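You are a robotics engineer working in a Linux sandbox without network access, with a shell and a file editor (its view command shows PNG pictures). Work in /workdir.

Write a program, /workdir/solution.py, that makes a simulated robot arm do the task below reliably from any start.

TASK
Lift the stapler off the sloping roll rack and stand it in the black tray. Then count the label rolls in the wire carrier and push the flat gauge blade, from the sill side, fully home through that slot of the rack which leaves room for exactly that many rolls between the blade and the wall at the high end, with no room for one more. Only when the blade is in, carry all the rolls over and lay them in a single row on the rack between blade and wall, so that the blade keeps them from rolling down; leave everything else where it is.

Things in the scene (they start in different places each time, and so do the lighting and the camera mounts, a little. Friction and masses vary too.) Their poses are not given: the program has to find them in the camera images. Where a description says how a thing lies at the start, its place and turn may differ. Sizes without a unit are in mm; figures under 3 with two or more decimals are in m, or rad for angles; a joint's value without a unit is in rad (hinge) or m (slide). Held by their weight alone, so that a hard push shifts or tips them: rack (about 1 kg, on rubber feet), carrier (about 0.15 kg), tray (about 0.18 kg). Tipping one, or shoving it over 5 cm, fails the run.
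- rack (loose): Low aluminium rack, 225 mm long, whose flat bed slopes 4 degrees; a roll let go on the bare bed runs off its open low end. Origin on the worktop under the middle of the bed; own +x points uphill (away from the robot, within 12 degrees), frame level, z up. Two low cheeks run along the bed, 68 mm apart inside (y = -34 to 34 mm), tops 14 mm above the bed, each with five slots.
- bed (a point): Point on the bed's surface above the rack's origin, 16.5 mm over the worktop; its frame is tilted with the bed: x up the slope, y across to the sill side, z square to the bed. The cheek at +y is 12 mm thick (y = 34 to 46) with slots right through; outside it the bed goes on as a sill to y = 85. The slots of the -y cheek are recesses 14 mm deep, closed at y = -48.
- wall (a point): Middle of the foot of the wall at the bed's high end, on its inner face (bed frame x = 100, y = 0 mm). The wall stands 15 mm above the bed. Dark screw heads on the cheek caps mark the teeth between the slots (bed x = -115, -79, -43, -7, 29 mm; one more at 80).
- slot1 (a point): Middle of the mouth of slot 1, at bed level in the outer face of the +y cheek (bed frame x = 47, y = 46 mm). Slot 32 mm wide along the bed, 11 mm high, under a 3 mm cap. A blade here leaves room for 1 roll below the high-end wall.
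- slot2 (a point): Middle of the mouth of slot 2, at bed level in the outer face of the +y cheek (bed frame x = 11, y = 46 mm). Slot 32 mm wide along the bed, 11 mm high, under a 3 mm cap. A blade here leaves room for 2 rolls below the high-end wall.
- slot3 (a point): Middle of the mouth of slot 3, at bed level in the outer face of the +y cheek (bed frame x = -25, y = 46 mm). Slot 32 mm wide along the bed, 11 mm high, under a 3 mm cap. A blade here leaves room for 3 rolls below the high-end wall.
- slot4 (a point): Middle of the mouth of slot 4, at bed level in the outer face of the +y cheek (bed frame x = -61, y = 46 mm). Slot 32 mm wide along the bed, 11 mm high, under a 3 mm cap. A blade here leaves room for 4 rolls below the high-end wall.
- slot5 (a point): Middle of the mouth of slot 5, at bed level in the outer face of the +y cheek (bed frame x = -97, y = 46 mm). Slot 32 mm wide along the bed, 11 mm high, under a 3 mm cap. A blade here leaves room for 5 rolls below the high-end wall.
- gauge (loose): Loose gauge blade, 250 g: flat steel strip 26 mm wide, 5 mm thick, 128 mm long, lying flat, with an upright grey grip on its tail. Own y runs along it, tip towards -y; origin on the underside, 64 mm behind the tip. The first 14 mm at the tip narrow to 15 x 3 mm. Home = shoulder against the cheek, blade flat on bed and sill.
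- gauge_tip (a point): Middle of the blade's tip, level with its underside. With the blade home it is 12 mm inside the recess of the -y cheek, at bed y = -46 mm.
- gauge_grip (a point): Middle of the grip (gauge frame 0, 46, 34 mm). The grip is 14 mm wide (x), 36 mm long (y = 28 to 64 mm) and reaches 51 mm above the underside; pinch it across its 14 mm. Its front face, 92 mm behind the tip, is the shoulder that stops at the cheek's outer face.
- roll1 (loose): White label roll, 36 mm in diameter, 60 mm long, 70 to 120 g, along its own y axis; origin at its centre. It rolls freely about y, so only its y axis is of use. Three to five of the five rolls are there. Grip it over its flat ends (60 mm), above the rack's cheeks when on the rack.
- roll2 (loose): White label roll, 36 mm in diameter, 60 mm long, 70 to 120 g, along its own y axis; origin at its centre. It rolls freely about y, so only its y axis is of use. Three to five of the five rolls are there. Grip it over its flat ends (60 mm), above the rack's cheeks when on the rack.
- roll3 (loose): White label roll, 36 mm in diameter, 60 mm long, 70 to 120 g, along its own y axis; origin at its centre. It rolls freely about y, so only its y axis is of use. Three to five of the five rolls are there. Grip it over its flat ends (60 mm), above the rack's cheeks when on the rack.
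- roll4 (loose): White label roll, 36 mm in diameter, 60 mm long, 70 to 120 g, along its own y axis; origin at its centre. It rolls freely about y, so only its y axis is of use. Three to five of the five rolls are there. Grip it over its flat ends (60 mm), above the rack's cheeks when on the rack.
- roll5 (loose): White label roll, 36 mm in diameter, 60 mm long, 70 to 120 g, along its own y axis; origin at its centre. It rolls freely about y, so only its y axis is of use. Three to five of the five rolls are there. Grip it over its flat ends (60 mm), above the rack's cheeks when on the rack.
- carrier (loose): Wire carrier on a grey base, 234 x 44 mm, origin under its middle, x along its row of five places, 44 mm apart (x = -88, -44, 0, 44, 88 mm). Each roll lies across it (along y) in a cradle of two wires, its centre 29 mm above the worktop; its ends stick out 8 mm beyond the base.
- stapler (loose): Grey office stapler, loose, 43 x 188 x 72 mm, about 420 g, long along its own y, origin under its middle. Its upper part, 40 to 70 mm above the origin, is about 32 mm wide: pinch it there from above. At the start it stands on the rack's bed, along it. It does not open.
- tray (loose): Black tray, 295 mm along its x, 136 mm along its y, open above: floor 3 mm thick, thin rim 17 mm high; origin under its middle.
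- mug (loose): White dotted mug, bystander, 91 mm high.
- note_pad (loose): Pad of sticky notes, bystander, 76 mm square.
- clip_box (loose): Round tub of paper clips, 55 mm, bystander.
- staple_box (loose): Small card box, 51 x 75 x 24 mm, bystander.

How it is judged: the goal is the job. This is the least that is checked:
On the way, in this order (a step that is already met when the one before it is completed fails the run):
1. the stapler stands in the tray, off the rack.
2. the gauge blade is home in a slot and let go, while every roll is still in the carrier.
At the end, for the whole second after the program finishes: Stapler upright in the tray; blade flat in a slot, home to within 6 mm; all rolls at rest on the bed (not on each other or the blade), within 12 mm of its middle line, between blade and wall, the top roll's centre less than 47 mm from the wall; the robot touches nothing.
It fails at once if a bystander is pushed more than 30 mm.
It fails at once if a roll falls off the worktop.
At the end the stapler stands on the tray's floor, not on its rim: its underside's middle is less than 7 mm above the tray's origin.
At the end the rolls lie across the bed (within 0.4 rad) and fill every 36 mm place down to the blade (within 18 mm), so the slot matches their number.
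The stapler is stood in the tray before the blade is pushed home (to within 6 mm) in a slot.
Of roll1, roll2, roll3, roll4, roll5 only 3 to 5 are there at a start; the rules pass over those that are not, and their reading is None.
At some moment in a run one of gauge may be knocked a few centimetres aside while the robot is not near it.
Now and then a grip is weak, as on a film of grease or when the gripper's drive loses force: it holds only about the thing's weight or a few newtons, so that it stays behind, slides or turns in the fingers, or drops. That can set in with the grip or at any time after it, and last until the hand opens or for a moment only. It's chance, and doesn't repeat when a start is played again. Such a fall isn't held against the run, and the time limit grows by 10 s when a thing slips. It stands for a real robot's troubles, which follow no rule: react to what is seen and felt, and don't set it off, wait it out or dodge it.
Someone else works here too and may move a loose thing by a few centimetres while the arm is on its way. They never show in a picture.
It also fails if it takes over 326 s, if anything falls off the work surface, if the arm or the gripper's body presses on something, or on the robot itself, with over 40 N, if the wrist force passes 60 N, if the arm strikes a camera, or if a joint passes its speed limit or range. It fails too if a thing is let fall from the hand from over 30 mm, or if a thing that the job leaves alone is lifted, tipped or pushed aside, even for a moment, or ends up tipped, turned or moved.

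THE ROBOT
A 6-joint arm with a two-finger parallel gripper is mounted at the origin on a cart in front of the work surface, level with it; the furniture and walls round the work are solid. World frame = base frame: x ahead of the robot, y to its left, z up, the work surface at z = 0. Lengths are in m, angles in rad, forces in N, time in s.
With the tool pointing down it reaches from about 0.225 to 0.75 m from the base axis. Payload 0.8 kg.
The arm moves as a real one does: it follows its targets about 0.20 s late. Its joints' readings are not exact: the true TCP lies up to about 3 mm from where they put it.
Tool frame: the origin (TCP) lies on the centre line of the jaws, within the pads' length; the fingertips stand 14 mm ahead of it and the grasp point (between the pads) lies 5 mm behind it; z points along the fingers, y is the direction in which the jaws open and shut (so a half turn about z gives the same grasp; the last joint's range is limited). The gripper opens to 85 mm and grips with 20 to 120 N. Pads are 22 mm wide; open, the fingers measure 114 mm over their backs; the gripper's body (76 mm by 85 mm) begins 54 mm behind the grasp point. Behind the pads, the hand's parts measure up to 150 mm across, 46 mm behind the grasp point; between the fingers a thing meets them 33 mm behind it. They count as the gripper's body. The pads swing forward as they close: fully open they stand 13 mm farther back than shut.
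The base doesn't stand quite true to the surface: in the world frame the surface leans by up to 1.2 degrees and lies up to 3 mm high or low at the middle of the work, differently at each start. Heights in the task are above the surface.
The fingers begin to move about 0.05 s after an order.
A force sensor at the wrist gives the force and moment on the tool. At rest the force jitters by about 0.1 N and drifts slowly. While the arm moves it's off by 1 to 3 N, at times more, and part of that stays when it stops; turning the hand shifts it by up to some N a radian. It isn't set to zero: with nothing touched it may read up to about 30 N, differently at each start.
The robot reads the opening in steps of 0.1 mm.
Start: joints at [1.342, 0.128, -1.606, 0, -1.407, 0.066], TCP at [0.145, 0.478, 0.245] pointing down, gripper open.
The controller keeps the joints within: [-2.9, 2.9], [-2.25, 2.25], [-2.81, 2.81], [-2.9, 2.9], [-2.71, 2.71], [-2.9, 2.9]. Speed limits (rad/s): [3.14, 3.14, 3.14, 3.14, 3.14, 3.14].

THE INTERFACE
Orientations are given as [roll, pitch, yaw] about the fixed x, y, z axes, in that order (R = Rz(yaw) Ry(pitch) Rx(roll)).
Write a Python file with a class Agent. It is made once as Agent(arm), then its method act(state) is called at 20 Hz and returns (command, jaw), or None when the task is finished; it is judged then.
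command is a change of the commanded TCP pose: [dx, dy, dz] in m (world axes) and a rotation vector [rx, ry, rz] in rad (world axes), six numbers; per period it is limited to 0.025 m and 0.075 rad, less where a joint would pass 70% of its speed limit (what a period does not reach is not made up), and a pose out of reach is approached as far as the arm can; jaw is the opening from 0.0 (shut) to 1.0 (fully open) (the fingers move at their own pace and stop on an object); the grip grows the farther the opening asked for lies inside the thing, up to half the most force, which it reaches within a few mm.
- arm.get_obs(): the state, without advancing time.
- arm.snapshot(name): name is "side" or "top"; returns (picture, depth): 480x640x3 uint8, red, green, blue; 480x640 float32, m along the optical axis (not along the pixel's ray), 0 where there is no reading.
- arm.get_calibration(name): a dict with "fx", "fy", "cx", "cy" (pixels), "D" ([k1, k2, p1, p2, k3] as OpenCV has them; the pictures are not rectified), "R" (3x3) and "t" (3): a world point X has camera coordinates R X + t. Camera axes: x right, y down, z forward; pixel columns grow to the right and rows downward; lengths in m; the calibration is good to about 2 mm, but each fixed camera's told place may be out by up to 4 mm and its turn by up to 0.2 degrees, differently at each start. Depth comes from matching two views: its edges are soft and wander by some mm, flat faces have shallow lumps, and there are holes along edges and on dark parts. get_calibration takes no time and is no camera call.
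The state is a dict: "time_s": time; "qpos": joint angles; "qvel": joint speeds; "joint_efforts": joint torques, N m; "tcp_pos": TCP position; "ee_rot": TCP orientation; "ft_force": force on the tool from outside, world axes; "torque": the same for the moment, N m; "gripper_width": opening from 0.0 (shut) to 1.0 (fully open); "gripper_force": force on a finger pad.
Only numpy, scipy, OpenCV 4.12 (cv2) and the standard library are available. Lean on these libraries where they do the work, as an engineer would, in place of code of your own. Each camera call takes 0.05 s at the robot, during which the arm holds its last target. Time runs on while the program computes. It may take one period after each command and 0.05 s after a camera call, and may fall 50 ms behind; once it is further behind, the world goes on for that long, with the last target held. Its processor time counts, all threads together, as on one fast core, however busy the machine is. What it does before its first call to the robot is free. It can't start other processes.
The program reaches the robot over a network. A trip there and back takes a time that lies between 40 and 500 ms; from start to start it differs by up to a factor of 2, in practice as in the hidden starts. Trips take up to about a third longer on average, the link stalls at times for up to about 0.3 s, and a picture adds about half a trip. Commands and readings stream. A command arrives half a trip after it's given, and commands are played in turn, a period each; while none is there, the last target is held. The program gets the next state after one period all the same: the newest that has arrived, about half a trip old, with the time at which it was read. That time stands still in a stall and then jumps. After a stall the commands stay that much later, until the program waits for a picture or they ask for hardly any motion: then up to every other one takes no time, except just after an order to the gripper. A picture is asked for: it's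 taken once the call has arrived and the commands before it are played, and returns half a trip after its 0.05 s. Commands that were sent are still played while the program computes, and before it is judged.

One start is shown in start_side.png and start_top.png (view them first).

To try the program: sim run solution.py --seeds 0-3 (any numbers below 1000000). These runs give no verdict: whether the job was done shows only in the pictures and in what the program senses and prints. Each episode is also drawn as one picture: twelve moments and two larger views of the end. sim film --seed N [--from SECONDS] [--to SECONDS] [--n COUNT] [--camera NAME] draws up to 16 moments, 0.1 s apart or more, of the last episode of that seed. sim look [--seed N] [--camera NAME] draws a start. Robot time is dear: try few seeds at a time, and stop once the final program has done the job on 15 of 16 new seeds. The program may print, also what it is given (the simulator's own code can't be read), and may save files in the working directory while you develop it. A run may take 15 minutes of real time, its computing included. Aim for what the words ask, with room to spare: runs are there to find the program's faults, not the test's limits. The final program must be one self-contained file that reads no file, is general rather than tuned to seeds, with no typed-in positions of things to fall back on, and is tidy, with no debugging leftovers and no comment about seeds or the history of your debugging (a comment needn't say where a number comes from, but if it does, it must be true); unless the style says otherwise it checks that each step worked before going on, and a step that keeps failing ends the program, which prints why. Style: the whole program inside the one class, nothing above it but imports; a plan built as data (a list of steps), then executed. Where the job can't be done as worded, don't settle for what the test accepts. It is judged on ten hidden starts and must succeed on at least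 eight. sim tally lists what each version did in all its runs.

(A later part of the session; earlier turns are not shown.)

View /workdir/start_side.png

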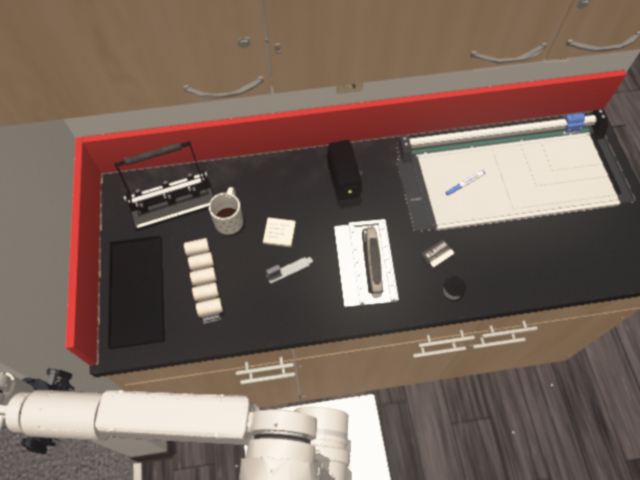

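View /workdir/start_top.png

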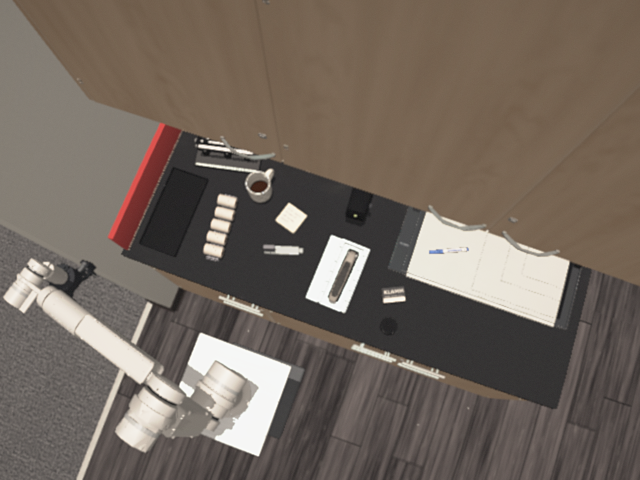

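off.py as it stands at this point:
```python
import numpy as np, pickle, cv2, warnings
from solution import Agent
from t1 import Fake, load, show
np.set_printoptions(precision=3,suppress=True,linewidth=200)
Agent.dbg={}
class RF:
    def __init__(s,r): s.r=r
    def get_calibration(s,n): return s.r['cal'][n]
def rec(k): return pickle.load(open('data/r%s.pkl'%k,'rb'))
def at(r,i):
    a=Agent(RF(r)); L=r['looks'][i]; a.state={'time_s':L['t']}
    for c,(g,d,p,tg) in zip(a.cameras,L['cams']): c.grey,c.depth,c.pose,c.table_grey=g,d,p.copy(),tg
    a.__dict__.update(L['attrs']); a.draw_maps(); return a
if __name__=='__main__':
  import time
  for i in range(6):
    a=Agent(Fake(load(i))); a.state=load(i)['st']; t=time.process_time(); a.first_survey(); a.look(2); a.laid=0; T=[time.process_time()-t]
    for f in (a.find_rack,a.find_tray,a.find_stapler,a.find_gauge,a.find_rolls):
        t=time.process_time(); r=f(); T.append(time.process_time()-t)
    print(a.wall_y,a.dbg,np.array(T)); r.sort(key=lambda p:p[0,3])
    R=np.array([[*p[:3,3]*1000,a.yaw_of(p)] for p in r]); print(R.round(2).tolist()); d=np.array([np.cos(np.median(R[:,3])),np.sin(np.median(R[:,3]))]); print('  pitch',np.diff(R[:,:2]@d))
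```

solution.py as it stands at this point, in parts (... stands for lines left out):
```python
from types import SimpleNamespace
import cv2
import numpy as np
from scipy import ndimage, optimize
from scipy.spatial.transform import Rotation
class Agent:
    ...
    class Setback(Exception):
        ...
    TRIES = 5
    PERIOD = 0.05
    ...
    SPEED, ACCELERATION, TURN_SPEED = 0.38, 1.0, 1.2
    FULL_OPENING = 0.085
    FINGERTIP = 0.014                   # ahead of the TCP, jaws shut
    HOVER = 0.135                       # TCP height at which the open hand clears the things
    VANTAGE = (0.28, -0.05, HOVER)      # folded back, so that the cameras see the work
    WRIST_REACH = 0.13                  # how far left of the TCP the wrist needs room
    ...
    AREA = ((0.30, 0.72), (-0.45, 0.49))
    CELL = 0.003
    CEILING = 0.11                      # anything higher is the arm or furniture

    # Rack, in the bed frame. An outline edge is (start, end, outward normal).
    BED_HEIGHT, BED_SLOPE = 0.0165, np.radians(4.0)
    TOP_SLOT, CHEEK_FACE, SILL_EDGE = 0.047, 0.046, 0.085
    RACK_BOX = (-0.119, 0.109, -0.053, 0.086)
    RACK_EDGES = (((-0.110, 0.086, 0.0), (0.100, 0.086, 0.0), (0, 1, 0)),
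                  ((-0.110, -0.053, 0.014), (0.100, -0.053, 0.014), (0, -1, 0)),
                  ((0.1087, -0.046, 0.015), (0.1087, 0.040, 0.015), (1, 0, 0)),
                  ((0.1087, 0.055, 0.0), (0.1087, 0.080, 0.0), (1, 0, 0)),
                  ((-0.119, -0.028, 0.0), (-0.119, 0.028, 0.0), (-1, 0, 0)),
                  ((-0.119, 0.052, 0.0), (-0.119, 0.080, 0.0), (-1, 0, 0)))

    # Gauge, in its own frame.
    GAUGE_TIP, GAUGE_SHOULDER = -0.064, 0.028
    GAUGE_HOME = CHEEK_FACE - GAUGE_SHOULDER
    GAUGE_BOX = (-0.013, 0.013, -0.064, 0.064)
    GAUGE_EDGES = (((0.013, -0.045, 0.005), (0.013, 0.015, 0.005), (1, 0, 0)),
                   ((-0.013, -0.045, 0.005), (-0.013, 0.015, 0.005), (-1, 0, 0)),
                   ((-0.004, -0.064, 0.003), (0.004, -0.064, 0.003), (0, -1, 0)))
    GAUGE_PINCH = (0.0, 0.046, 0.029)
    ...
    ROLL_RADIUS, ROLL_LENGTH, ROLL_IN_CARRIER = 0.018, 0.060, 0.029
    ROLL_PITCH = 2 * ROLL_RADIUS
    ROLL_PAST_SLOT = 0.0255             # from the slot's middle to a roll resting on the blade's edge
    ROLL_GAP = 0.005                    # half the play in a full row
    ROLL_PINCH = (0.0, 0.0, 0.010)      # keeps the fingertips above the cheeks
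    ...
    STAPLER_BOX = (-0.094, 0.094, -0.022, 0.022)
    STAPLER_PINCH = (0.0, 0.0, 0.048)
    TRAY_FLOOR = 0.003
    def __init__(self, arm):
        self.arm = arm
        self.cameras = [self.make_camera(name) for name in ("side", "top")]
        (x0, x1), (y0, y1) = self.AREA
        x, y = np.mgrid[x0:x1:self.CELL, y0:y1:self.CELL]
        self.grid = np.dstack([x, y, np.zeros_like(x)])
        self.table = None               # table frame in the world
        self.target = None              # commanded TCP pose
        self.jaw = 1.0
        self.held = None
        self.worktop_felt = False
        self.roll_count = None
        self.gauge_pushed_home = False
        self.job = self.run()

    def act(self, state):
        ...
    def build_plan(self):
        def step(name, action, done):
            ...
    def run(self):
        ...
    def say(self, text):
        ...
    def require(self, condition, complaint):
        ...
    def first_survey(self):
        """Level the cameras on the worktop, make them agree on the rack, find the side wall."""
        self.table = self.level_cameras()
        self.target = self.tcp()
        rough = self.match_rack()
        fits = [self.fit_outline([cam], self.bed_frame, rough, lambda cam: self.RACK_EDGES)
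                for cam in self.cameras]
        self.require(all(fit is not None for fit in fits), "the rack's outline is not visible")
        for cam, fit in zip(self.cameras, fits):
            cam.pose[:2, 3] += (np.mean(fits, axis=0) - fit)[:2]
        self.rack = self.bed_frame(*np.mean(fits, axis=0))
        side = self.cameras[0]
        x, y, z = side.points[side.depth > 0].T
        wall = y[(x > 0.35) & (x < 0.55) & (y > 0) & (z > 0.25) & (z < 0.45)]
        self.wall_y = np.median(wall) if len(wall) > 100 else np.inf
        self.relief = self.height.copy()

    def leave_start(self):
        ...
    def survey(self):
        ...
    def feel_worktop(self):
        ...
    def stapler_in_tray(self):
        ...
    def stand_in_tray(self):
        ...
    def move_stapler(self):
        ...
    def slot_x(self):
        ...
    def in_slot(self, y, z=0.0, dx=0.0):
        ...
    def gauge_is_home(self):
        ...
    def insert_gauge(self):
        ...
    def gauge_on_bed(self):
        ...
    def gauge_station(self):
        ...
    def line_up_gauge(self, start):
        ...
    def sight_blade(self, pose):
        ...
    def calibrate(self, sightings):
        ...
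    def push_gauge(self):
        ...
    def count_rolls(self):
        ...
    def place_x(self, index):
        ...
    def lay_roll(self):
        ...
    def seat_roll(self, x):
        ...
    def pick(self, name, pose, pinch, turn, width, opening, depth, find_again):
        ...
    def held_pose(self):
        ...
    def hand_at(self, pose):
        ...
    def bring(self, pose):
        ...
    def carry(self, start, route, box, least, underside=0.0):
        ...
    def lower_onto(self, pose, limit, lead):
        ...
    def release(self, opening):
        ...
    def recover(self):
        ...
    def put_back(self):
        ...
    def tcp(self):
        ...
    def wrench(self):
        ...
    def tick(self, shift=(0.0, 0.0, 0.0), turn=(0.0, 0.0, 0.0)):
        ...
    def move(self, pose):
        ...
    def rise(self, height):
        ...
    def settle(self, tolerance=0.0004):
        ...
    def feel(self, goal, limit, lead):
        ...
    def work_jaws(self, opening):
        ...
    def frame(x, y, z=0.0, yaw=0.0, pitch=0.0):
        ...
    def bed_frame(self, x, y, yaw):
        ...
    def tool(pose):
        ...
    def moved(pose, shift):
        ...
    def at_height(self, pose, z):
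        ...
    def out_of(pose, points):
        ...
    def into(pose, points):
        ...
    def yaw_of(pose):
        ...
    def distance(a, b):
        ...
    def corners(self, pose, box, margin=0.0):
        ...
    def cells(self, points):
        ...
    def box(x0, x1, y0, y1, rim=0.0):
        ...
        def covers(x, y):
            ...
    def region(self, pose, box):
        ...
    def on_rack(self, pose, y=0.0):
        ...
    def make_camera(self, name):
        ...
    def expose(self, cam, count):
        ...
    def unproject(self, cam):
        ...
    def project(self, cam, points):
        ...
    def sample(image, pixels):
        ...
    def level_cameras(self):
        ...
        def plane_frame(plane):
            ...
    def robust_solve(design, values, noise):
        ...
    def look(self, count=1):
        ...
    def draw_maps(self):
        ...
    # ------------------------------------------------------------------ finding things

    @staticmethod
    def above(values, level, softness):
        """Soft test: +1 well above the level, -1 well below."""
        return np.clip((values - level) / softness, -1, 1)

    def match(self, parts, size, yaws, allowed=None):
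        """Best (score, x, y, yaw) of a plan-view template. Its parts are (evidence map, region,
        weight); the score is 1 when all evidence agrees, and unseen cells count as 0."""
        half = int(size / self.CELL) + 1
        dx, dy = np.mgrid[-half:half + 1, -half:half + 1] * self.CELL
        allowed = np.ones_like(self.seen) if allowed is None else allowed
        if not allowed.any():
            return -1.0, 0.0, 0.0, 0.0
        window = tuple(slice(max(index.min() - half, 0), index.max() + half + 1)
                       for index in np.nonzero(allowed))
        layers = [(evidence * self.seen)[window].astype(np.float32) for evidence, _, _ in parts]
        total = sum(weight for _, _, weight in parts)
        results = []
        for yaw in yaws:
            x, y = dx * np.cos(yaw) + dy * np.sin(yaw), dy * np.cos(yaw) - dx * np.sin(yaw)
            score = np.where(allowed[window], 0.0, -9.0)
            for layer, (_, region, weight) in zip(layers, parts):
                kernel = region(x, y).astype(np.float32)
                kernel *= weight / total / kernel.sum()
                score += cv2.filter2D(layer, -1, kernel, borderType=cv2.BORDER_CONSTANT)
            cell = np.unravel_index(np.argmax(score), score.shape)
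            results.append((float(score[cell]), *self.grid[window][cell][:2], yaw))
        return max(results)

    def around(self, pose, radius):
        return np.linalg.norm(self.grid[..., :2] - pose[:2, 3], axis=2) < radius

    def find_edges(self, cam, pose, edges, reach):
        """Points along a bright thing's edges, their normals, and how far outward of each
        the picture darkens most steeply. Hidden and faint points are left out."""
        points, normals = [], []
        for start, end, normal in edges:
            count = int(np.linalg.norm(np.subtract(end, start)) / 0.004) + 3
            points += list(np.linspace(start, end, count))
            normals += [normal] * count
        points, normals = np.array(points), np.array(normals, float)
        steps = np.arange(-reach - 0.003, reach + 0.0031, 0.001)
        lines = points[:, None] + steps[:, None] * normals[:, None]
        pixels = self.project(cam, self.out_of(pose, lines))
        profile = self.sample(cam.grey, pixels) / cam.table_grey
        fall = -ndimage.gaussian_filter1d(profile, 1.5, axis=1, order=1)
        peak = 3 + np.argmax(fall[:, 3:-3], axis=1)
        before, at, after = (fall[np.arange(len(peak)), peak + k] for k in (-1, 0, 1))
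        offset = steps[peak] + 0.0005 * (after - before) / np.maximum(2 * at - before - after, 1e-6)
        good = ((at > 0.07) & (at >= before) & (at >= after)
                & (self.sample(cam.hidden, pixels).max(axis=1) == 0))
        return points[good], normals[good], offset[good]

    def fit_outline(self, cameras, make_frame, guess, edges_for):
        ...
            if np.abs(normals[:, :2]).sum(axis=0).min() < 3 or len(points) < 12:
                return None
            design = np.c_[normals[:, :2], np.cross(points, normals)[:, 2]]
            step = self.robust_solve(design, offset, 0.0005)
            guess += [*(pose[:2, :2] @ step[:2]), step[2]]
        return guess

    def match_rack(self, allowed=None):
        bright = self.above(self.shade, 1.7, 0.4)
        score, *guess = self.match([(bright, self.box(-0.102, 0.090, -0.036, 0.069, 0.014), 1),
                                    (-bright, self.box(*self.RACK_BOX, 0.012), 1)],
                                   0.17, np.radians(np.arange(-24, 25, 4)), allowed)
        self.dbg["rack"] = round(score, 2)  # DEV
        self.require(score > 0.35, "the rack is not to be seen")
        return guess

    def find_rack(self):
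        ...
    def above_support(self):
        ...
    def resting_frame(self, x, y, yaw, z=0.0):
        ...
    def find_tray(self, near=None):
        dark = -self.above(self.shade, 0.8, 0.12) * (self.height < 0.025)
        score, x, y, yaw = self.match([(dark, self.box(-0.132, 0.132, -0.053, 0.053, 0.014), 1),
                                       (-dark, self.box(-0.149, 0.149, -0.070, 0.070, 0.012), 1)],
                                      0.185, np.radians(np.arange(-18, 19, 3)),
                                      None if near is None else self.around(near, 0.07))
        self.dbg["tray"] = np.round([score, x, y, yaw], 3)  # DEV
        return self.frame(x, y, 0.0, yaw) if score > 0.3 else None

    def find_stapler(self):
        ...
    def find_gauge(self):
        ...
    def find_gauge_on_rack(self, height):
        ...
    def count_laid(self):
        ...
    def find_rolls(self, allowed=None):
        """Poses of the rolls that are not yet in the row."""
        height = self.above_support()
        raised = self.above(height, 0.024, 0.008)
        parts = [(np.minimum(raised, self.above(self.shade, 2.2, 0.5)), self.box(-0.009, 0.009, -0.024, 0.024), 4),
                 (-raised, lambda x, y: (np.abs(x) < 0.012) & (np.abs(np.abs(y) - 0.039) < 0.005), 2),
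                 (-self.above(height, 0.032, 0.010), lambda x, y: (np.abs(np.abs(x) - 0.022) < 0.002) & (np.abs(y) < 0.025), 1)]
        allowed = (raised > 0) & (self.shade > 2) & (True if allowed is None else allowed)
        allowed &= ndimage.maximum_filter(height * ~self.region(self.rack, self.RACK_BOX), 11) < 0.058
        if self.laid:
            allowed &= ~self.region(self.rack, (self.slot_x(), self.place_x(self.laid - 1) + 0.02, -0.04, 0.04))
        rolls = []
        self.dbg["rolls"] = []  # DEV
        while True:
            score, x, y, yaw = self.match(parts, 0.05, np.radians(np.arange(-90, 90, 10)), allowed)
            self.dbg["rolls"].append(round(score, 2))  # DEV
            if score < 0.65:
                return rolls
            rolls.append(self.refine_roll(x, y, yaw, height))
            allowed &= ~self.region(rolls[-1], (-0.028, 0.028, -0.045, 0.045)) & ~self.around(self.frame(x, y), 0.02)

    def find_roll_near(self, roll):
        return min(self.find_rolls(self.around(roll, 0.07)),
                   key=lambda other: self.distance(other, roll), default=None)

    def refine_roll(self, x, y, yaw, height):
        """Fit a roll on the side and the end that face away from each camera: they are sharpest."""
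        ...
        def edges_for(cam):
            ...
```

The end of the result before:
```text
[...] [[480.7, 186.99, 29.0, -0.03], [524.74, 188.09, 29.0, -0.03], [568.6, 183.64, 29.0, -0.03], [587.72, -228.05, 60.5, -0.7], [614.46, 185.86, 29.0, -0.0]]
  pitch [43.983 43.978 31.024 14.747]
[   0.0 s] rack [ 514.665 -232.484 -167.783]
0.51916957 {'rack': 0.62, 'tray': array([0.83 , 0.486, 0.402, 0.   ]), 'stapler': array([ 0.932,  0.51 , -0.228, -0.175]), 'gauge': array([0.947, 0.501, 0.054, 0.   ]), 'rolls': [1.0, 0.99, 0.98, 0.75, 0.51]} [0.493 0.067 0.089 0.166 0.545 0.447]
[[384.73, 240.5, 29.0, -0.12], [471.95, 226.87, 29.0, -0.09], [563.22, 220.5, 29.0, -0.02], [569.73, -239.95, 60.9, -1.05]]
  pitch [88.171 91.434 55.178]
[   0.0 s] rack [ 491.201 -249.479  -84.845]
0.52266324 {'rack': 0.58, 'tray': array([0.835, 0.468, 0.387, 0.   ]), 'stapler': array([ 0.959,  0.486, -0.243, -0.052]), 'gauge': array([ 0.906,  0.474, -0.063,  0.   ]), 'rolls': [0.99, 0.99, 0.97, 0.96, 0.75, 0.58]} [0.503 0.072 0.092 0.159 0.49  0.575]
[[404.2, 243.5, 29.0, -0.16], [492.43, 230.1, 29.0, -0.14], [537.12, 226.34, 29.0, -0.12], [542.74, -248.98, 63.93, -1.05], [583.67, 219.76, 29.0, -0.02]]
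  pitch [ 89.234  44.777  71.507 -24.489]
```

```bash
cd /workdir; cat > ed.py <<'E'
def sub(*pairs):
    s=open('/workdir/solution.py').read()
    for a,b in pairs:
        assert s.count(a)==1,(s.count(a),a)
        s=s.replace(a,b)
    open('/workdir/solution.py','w').write(s)
def between(a,b,new):
    s=open('/workdir/solution.py').read()
    assert s.count(a)==1,a
    i=s.index(a); j=s.index(b,i) if b else len(s)
    open('/workdir/solution.py','w').write(s[:i]+new+s[j:])
E
python3 - <<'E'
from ed import *
between("    def match(self, parts","    def around(",'''    def match_map(self, parts, size, yaws, allowed):
        """Per map cell, the best score of a plan-view template and the yaw that gives it.

        The parts are (evidence map, region, weight). The score is 1 when all the evidence
        agrees; unseen cells count as 0."""
        best, best_yaw = np.full(self.height.shape, -1.0), np.zeros(self.height.shape)
        if not allowed.any():
            return best, best_yaw
        half = int(size / self.CELL) + 1
        dx, dy = np.mgrid[-half:half + 1, -half:half + 1] * self.CELL
        window = tuple(slice(max(index.min() - half, 0), index.max() + half + 1)
                       for index in np.nonzero(allowed))
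        layers = [(evidence * self.seen)[window].astype(np.float32) for evidence, _, _ in parts]
        total = sum(weight for _, _, weight in parts)
        for yaw in yaws:
            x, y = dx * np.cos(yaw) + dy * np.sin(yaw), dy * np.cos(yaw) - dx * np.sin(yaw)
            score = 0.0
            for layer, (_, region, weight) in zip(layers, parts):
                kernel = region(x, y).astype(np.float32)
                kernel *= weight / total / kernel.sum()
                score += cv2.filter2D(layer, -1, kernel, borderType=cv2.BORDER_CONSTANT)
            better = allowed[window] & (score > best[window])
            best[window][better], best_yaw[window][better] = score[better], yaw
        return best, best_yaw

    def peak(self, scores, yaws):
        cell = np.unravel_index(np.argmax(scores), scores.shape)
        return scores[cell], *self.grid[cell][:2], yaws[cell]

    def match(self, parts, size, yaws, allowed):
        """Best (score, x, y, yaw) of a template among the allowed cells."""
        return self.peak(*self.match_map(parts, size, yaws, allowed))

''')
between("        rolls = []\n        self.dbg","    def find_roll_near",'''        if self.stapler is not None:
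            allowed &= ~self.region(self.stapler, (-0.10, 0.10, -0.03, 0.03))
        scores, yaws = self.match_map(parts, 0.05, np.radians(np.arange(-90, 90, 10)), allowed)
        rolls = []
        self.dbg["rolls"] = []  # DEV
        while True:
            score, x, y, yaw = self.peak(scores, yaws)
            self.dbg["rolls"].append(round(float(score), 2))  # DEV
            if score < 0.65:
                return rolls
            rolls.append(self.refine_roll(x, y, yaw, height))
            scores[self.region(self.frame(x, y, 0.0, yaw), (-0.028, 0.028, -0.045, 0.045))] = -1.0

''')
sub(("rough = self.match_rack()","rough = self.match_rack(self.seen)"),("def match_rack(self, allowed=None)","def match_rack(self, allowed)"),
("None if near is None else self.around(near, 0.07)","dark > 0 if near is None else self.around(near, 0.07)"),
("profile = self.sample(cam.grey, pixels) / cam.table_grey\n","profile = (self.sample(cam.grey, pixels) / cam.table_grey) ** 2.2    # undo the gamma\n"),
("(at > 0.07)","(at > 0.3)"),
("        self.arm = arm\n","        cv2.setNumThreads(1)\n        self.arm = arm\n"))
E
python3 off.py; cat > t3.py <<'E'
from off import *
for i in range(6):
    a=Agent(Fake(load(i))); a.state=load(i)['st']; a.first_survey(); a.look(2); a.laid=0; a.find_rack(); g=a.find_gauge()
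    for c in a.cameras: print(c.name,np.array([1000*np.median(a.find_edges(c,a.rack,[e],.004)[2]) for e in a.RACK_EDGES]).round(1),np.array([1000*np.median(a.find_edges(c,g,[e],.004)[2]) for e in a.GAUGE_EDGES]).round(1))
E
python3 t3.py
```

```text
[   0.0 s] rack [ 504.997 -226.121 -196.429]
[   0.0 s] rack [ 504.997 -226.121 -196.429]
side [-0.3 -0.5 -1.1 -0.2 -1.1 -0.8] [-0.8  0.3 -0. ]
top [-0.1 -0.  -0.5 -0.2 -0.6 -0.3] [ 0.7 -0.5  0.2]
[   0.0 s] rack [ 491.036 -247.829 -165.014]
side [-1.  -1.  -0.7 -0.5 -1.5 -1.9] [-0.2  0.1  0.6]
top [-0.5 -0.4 -0.7 -0.2 -0.9 -0.8] [ 0.1 -0.3 -0.5]
[   0.0 s] rack [ 501.837 -224.624   32.653]
side [-0.8 -0.8 -0.9 -0.7 -1.7 -1.9] [ 0.2 -0.8 -0.1]
top [-0.4 -0.4 -0.7 -0.4 -0.8 -0.7] [-0.5  0.4  0.1]
[   0.0 s] rack [ 532.142 -238.447  176.664]
side [-1.  -1.1 -0.7 -0.6 -2.  -2.1] [-0.3 -0.5  0.1]
top [-1.1 -1.  -0.8 -1.  -2.1 -2.1] [-0.4 -0.2 -0.1]
[   0.0 s] rack [ 513.884 -232.276 -171.135]
side [-1.6 -1.4 -0.6 -1.2 -2.5 -2.2] [-1.3  0.3 -0.3]
top [-0.9 -0.9 -0.8 -0.8 -1.8 -1.9] [ 0.3 -0.7  0.2]
[   0.0 s] rack [ 490.888 -249.379  -86.644]
side [-0.9 -0.9 -0.8 -1.1 -1.3 -1.1] [-0.7 -0.1 -0.3]
top [-0.6 -0.6 -0.7 -0.7 -0.9 -1. ] [ 0.2 -0.2  0.4]
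Traceback (most recent call last):
  File "/workdir/off.py", line 19, in <module>
    t=time.process_time(); r=f(); T.append(time.process_time()-t)
                             ~^^
  File "/workdir/solution.py", line 928, in find_rolls
    if self.stapler is not None:
       ^^^^^^^^^^^^
AttributeError: 'Agent' object has no attribute 'stapler'
```

```bash
cd /workdir; sed -i 's/0\.1087/0.108/g; s/(-0\.119, -0\.028, 0\.0), (-0\.119/(-0.1175, -0.028, 0.0), (-0.1175/; s/(-0\.119, 0\.052, 0\.0), (-0\.119/(-0.1175, 0.052, 0.0), (-0.1175/; s/0\.086, 0\.0)/0.085, 0.0)/g; s/-0\.053, 0\.014/-0.052, 0.014/g' solution.py; sed -i 's/a.laid=0; T=/a.laid=0; a.stapler=a.find_stapler(); T=/' off.py; python3 off.py; cat solution.py wrap.py > dev.py; time sim run dev.py --seeds 0
```

```text
[   0.0 s] rack [ 504.652 -226.064 -194.571]
0.5244322 {'rack': np.float64(0.6), 'stapler': array([ 0.935,  0.498, -0.228, -0.227]), 'tray': array([ 0.817,  0.471,  0.366, -0.052]), 'gauge': array([0.889, 0.447, 0.096, 0.175]), 'rolls': [0.98, 0.95, 0.93, 0.92, 0.9, 0.49]} [0.776 0.095 0.116 0.2   0.647 0.252]
[[429.12, 222.58, 29.0, 0.06], [473.42, 220.73, 29.0, 0.05], [517.14, 228.17, 29.0, 0.05], [560.97, 233.32, 29.0, 0.06], [605.82, 233.2, 29.0, 0.07]]
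  pitch [44.114 44.083 44.054 44.763]
[   0.0 s] rack [ 490.983 -247.834 -163.691]
0.52624446 {'rack': np.float64(0.64), 'stapler': array([ 0.954,  0.486, -0.246, -0.175]), 'tray': array([0.71 , 0.492, 0.369, 0.   ]), 'gauge': array([0.921, 0.477, 0.021, 0.   ]), 'rolls': [0.97, 0.95, 0.94, 0.94, 0.46]} [0.763 0.089 0.145 0.22  0.51  0.169]
[[445.85, 220.87, 29.0, -0.16], [490.62, 219.67, 29.0, -0.14], [534.49, 212.02, 29.0, -0.14], [578.42, 204.48, 29.0, -0.13]]
  pitch [44.494 44.504 44.56 ]
[   0.0 s] rack [ 501.765 -224.677   32.361]
0.5174923 {'rack': np.float64(0.57), 'stapler': array([ 0.961,  0.495, -0.222,  0.079]), 'tray': array([0.871, 0.474, 0.336, 0.   ]), 'gauge': array([0.885, 0.456, 0.039, 0.349]), 'rolls': [0.97, 0.96, 0.96, 0.95, 0.92, 0.64]} [0.673 0.074 0.098 0.167 0.539 0.191]
[[415.89, 171.81, 29.0, -0.09], [459.78, 163.18, 29.0, -0.1], [504.15, 161.89, 29.0, -0.07], [548.16, 159.63, 29.0, -0.09], [593.19, 157.75, 29.0, -0.07]]
  pitch [44.483 44.311 44.038 45.012]
[   0.0 s] rack [ 532.398 -238.355  177.868]
0.5153673 {'rack': np.float64(0.57), 'stapler': array([ 0.938,  0.528, -0.237,  0.175]), 'tray': array([0.868, 0.468, 0.396, 0.   ]), 'gauge': array([ 0.901,  0.468,  0.045, -0.349]), 'rolls': [0.98, 0.95, 0.94, 0.92, 0.51]} [0.653 0.074 0.088 0.148 0.501 0.166]
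[[479.88, 185.78, 29.0, -0.02], [523.87, 186.74, 29.0, -0.02], [567.77, 182.34, 29.0, -0.02], [612.59, 184.69, 29.0, -0.02]]
  pitch [43.969 43.968 44.766]
[   0.0 s] rack [ 514.189 -232.339 -168.735]
0.51916957 {'rack': np.float64(0.62), 'stapler': array([ 0.932,  0.51 , -0.228, -0.175]), 'tray': array([0.83 , 0.486, 0.402, 0.   ]), 'gauge': array([0.949, 0.501, 0.054, 0.   ]), 'rolls': [1.0, 0.99, 0.98, 0.51]} [0.635 0.064 0.083 0.16  0.499 0.129]
[[383.95, 239.26, 29.0, -0.1], [471.24, 225.84, 29.0, -0.08], [560.19, 219.33, 29.0, -0.08]]
  pitch [88.077 89.185]
[   0.0 s] rack [ 490.733 -249.358  -85.297]
0.52266324 {'rack': np.float64(0.58), 'stapler': array([ 0.958,  0.483, -0.243, -0.052]), 'tray': array([0.836, 0.468, 0.387, 0.   ]), 'gauge': array([ 0.907,  0.474, -0.063,  0.   ]), 'rolls': [0.99, 0.99, 0.97, 0.96, 0.58]} [0.616 0.061 0.08  0.148 0.463 0.152]
[[403.47, 242.35, 29.0, -0.15], [491.43, 228.89, 29.0, -0.13], [535.97, 225.27, 29.0, -0.11], [580.07, 218.71, 29.0, -0.11]]
  pitch [88.938 44.648 44.57 ]
seed 0: stopped at 136.22 s: the program stopped with an error, or used up its computing time (136.22 s, 4.23 s of it while the program computed)
  peaks (forces smoothed over 0.04 s; joint_speed as a share of its limit): {'wrist_N': 8.95, 'joint_speed': 0.37}; upsets: ['gauge knocked at 48.3 s']
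  printed:
    Traceback (most recent call last):
      File "/workdir/dev.py", line 990, in act
        pickle.dump(s.rec,open('/workdir/data/r%s.pkl'%k,'wb')); return None
        ~~~~~~~~~~~^^^^^^^^^^^^^^^^^^^^^^^^^^^^^^^^^^^^^^^^^^^^
    OSError: [Errno 27] File too large
    [   4.2 s] rack [ 504.67 -226.05 -195.03]
           {'rack': np.float64(0.58), 'tray': '[ 0.822  0.471  0.366 -0.052]', 'stapler': '[ 0.934  0.498 -0.228 -0.227]', 'gauge': '[0.88  0.447 0.099 0.175]'}
    [   4.2 s] feel the worktop
    [  10.8 s] worktop 3.1
    [  13.5 s] rack [ 504.67 -226.06 -194.83]
           {'rack': np.float64(0.58), 'tray': '[ 0.814  0.471  0.366 -0.052]', 'stapler': '[ 0.927  0.498 -0.228 -0.227]', 'gauge': '[0.865 0.447 0.099 0.175]'}
    [  13.5 s] stand the stapler in the tray
    [  16.3 s] again [ 0.    3.   -0.04]
    [  24.6 s] grip 31.2 58.7
    [  24.6 s] carry 65 tallest 48
    [  34.8 s] stapler z -0.2
    [  38.8 s] rack [ 504.67 -226.05 -195.03]
           {'rack': np.float64(0.59), 'tray': '[0.416 0.384 0.366 0.   ]', 'stapler': '[ 0.939  0.477  0.372 -0.052]', 'gauge': '[0.873 0.447 0.099 0.175]'}
    [  38.8 s] stand the stapler in the tray
    [  42.9 s] again None
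    [  50.6 s] grip 31.2 59.3
    [  50.6 s] carry 65 tallest 6
    [  58.8 s] stapler z -0.5
    [  62.7 s] rack [ 504.67 -226.07 -194.48]
           {'rack': np.float64(0.59), 'tray': '[0.427 0.561 0.363 0.   ]', 'stapler': '[ 0.931  0.453  0.375 -0.105]', 'gauge': '[0.885 0.462 0.048 0.175]'}
    [  62.7 s] stand the stapler in the tray
    [  66.4 s] again [0. 0. 0.]
    [  73.9 s] grip 31.2 59.5
    [  73.9 s] carry 65 tallest 9
    [  82.8 s] stapler z -3.0
    [  86.7 s] rack [ 504.67 -226.06 -194.66]
           {'rack': np.float64(0.58), 'tray': '[0.427 0.393 0.366 0.   ]', 'stapler': '[0.959 0.495 0.372 0.   ]', 'gauge': '[0.886 0.462 0.051 0.175]'}
    [  86.7 s] stand the stapler in the tray
    [  90.5 s] again [0. 3. 0.]
    [  99.3 s] grip 31.2 59.1
    [  99.3 s] carry 65 tallest 7
    [ 107.8 s] stapler z -3.0
    [ 111.7 s] rack [ 504.67 -226.05 -195.07]
           {'rack': np.float64(0.58), 'tray': '[0.375 0.363 0.366 0.   ]', 'stapler': '[ 0.938  0.459  0.372 -0.052]', 'gauge': '[0.888 0.462 0.051 0.175]'}
    [ 111.7 s] stand the stapler in the tray
    [ 115.4 s] again [0. 0. 0.]
    [ 123.3 s] grip 31.2 60.0
    [ 123.3 s] carry 65 tallest 5
    [ 131.7 s] stapler z -3.0
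    [ 135.6 s] rack [ 504.67 -226.05 -195.02]
           {'rack': np.float64(0.59), 'tray': '[0.472 0.54  0.363 0.   ]', 'stapler': '[0.943 0.432 0.372 0.   ]', 'gauge': '[0.891 0.462 0.051 0.175]'}
    [ 135.6 s] giving up: could not stand the stapler in the tray in 5 tries
    REC 855
seed 0 drawn, picture: /workdir/pics/film_8_0.png
1 run

real	3m38.640s
user	0m0.030s
sys	0m0.009s
```

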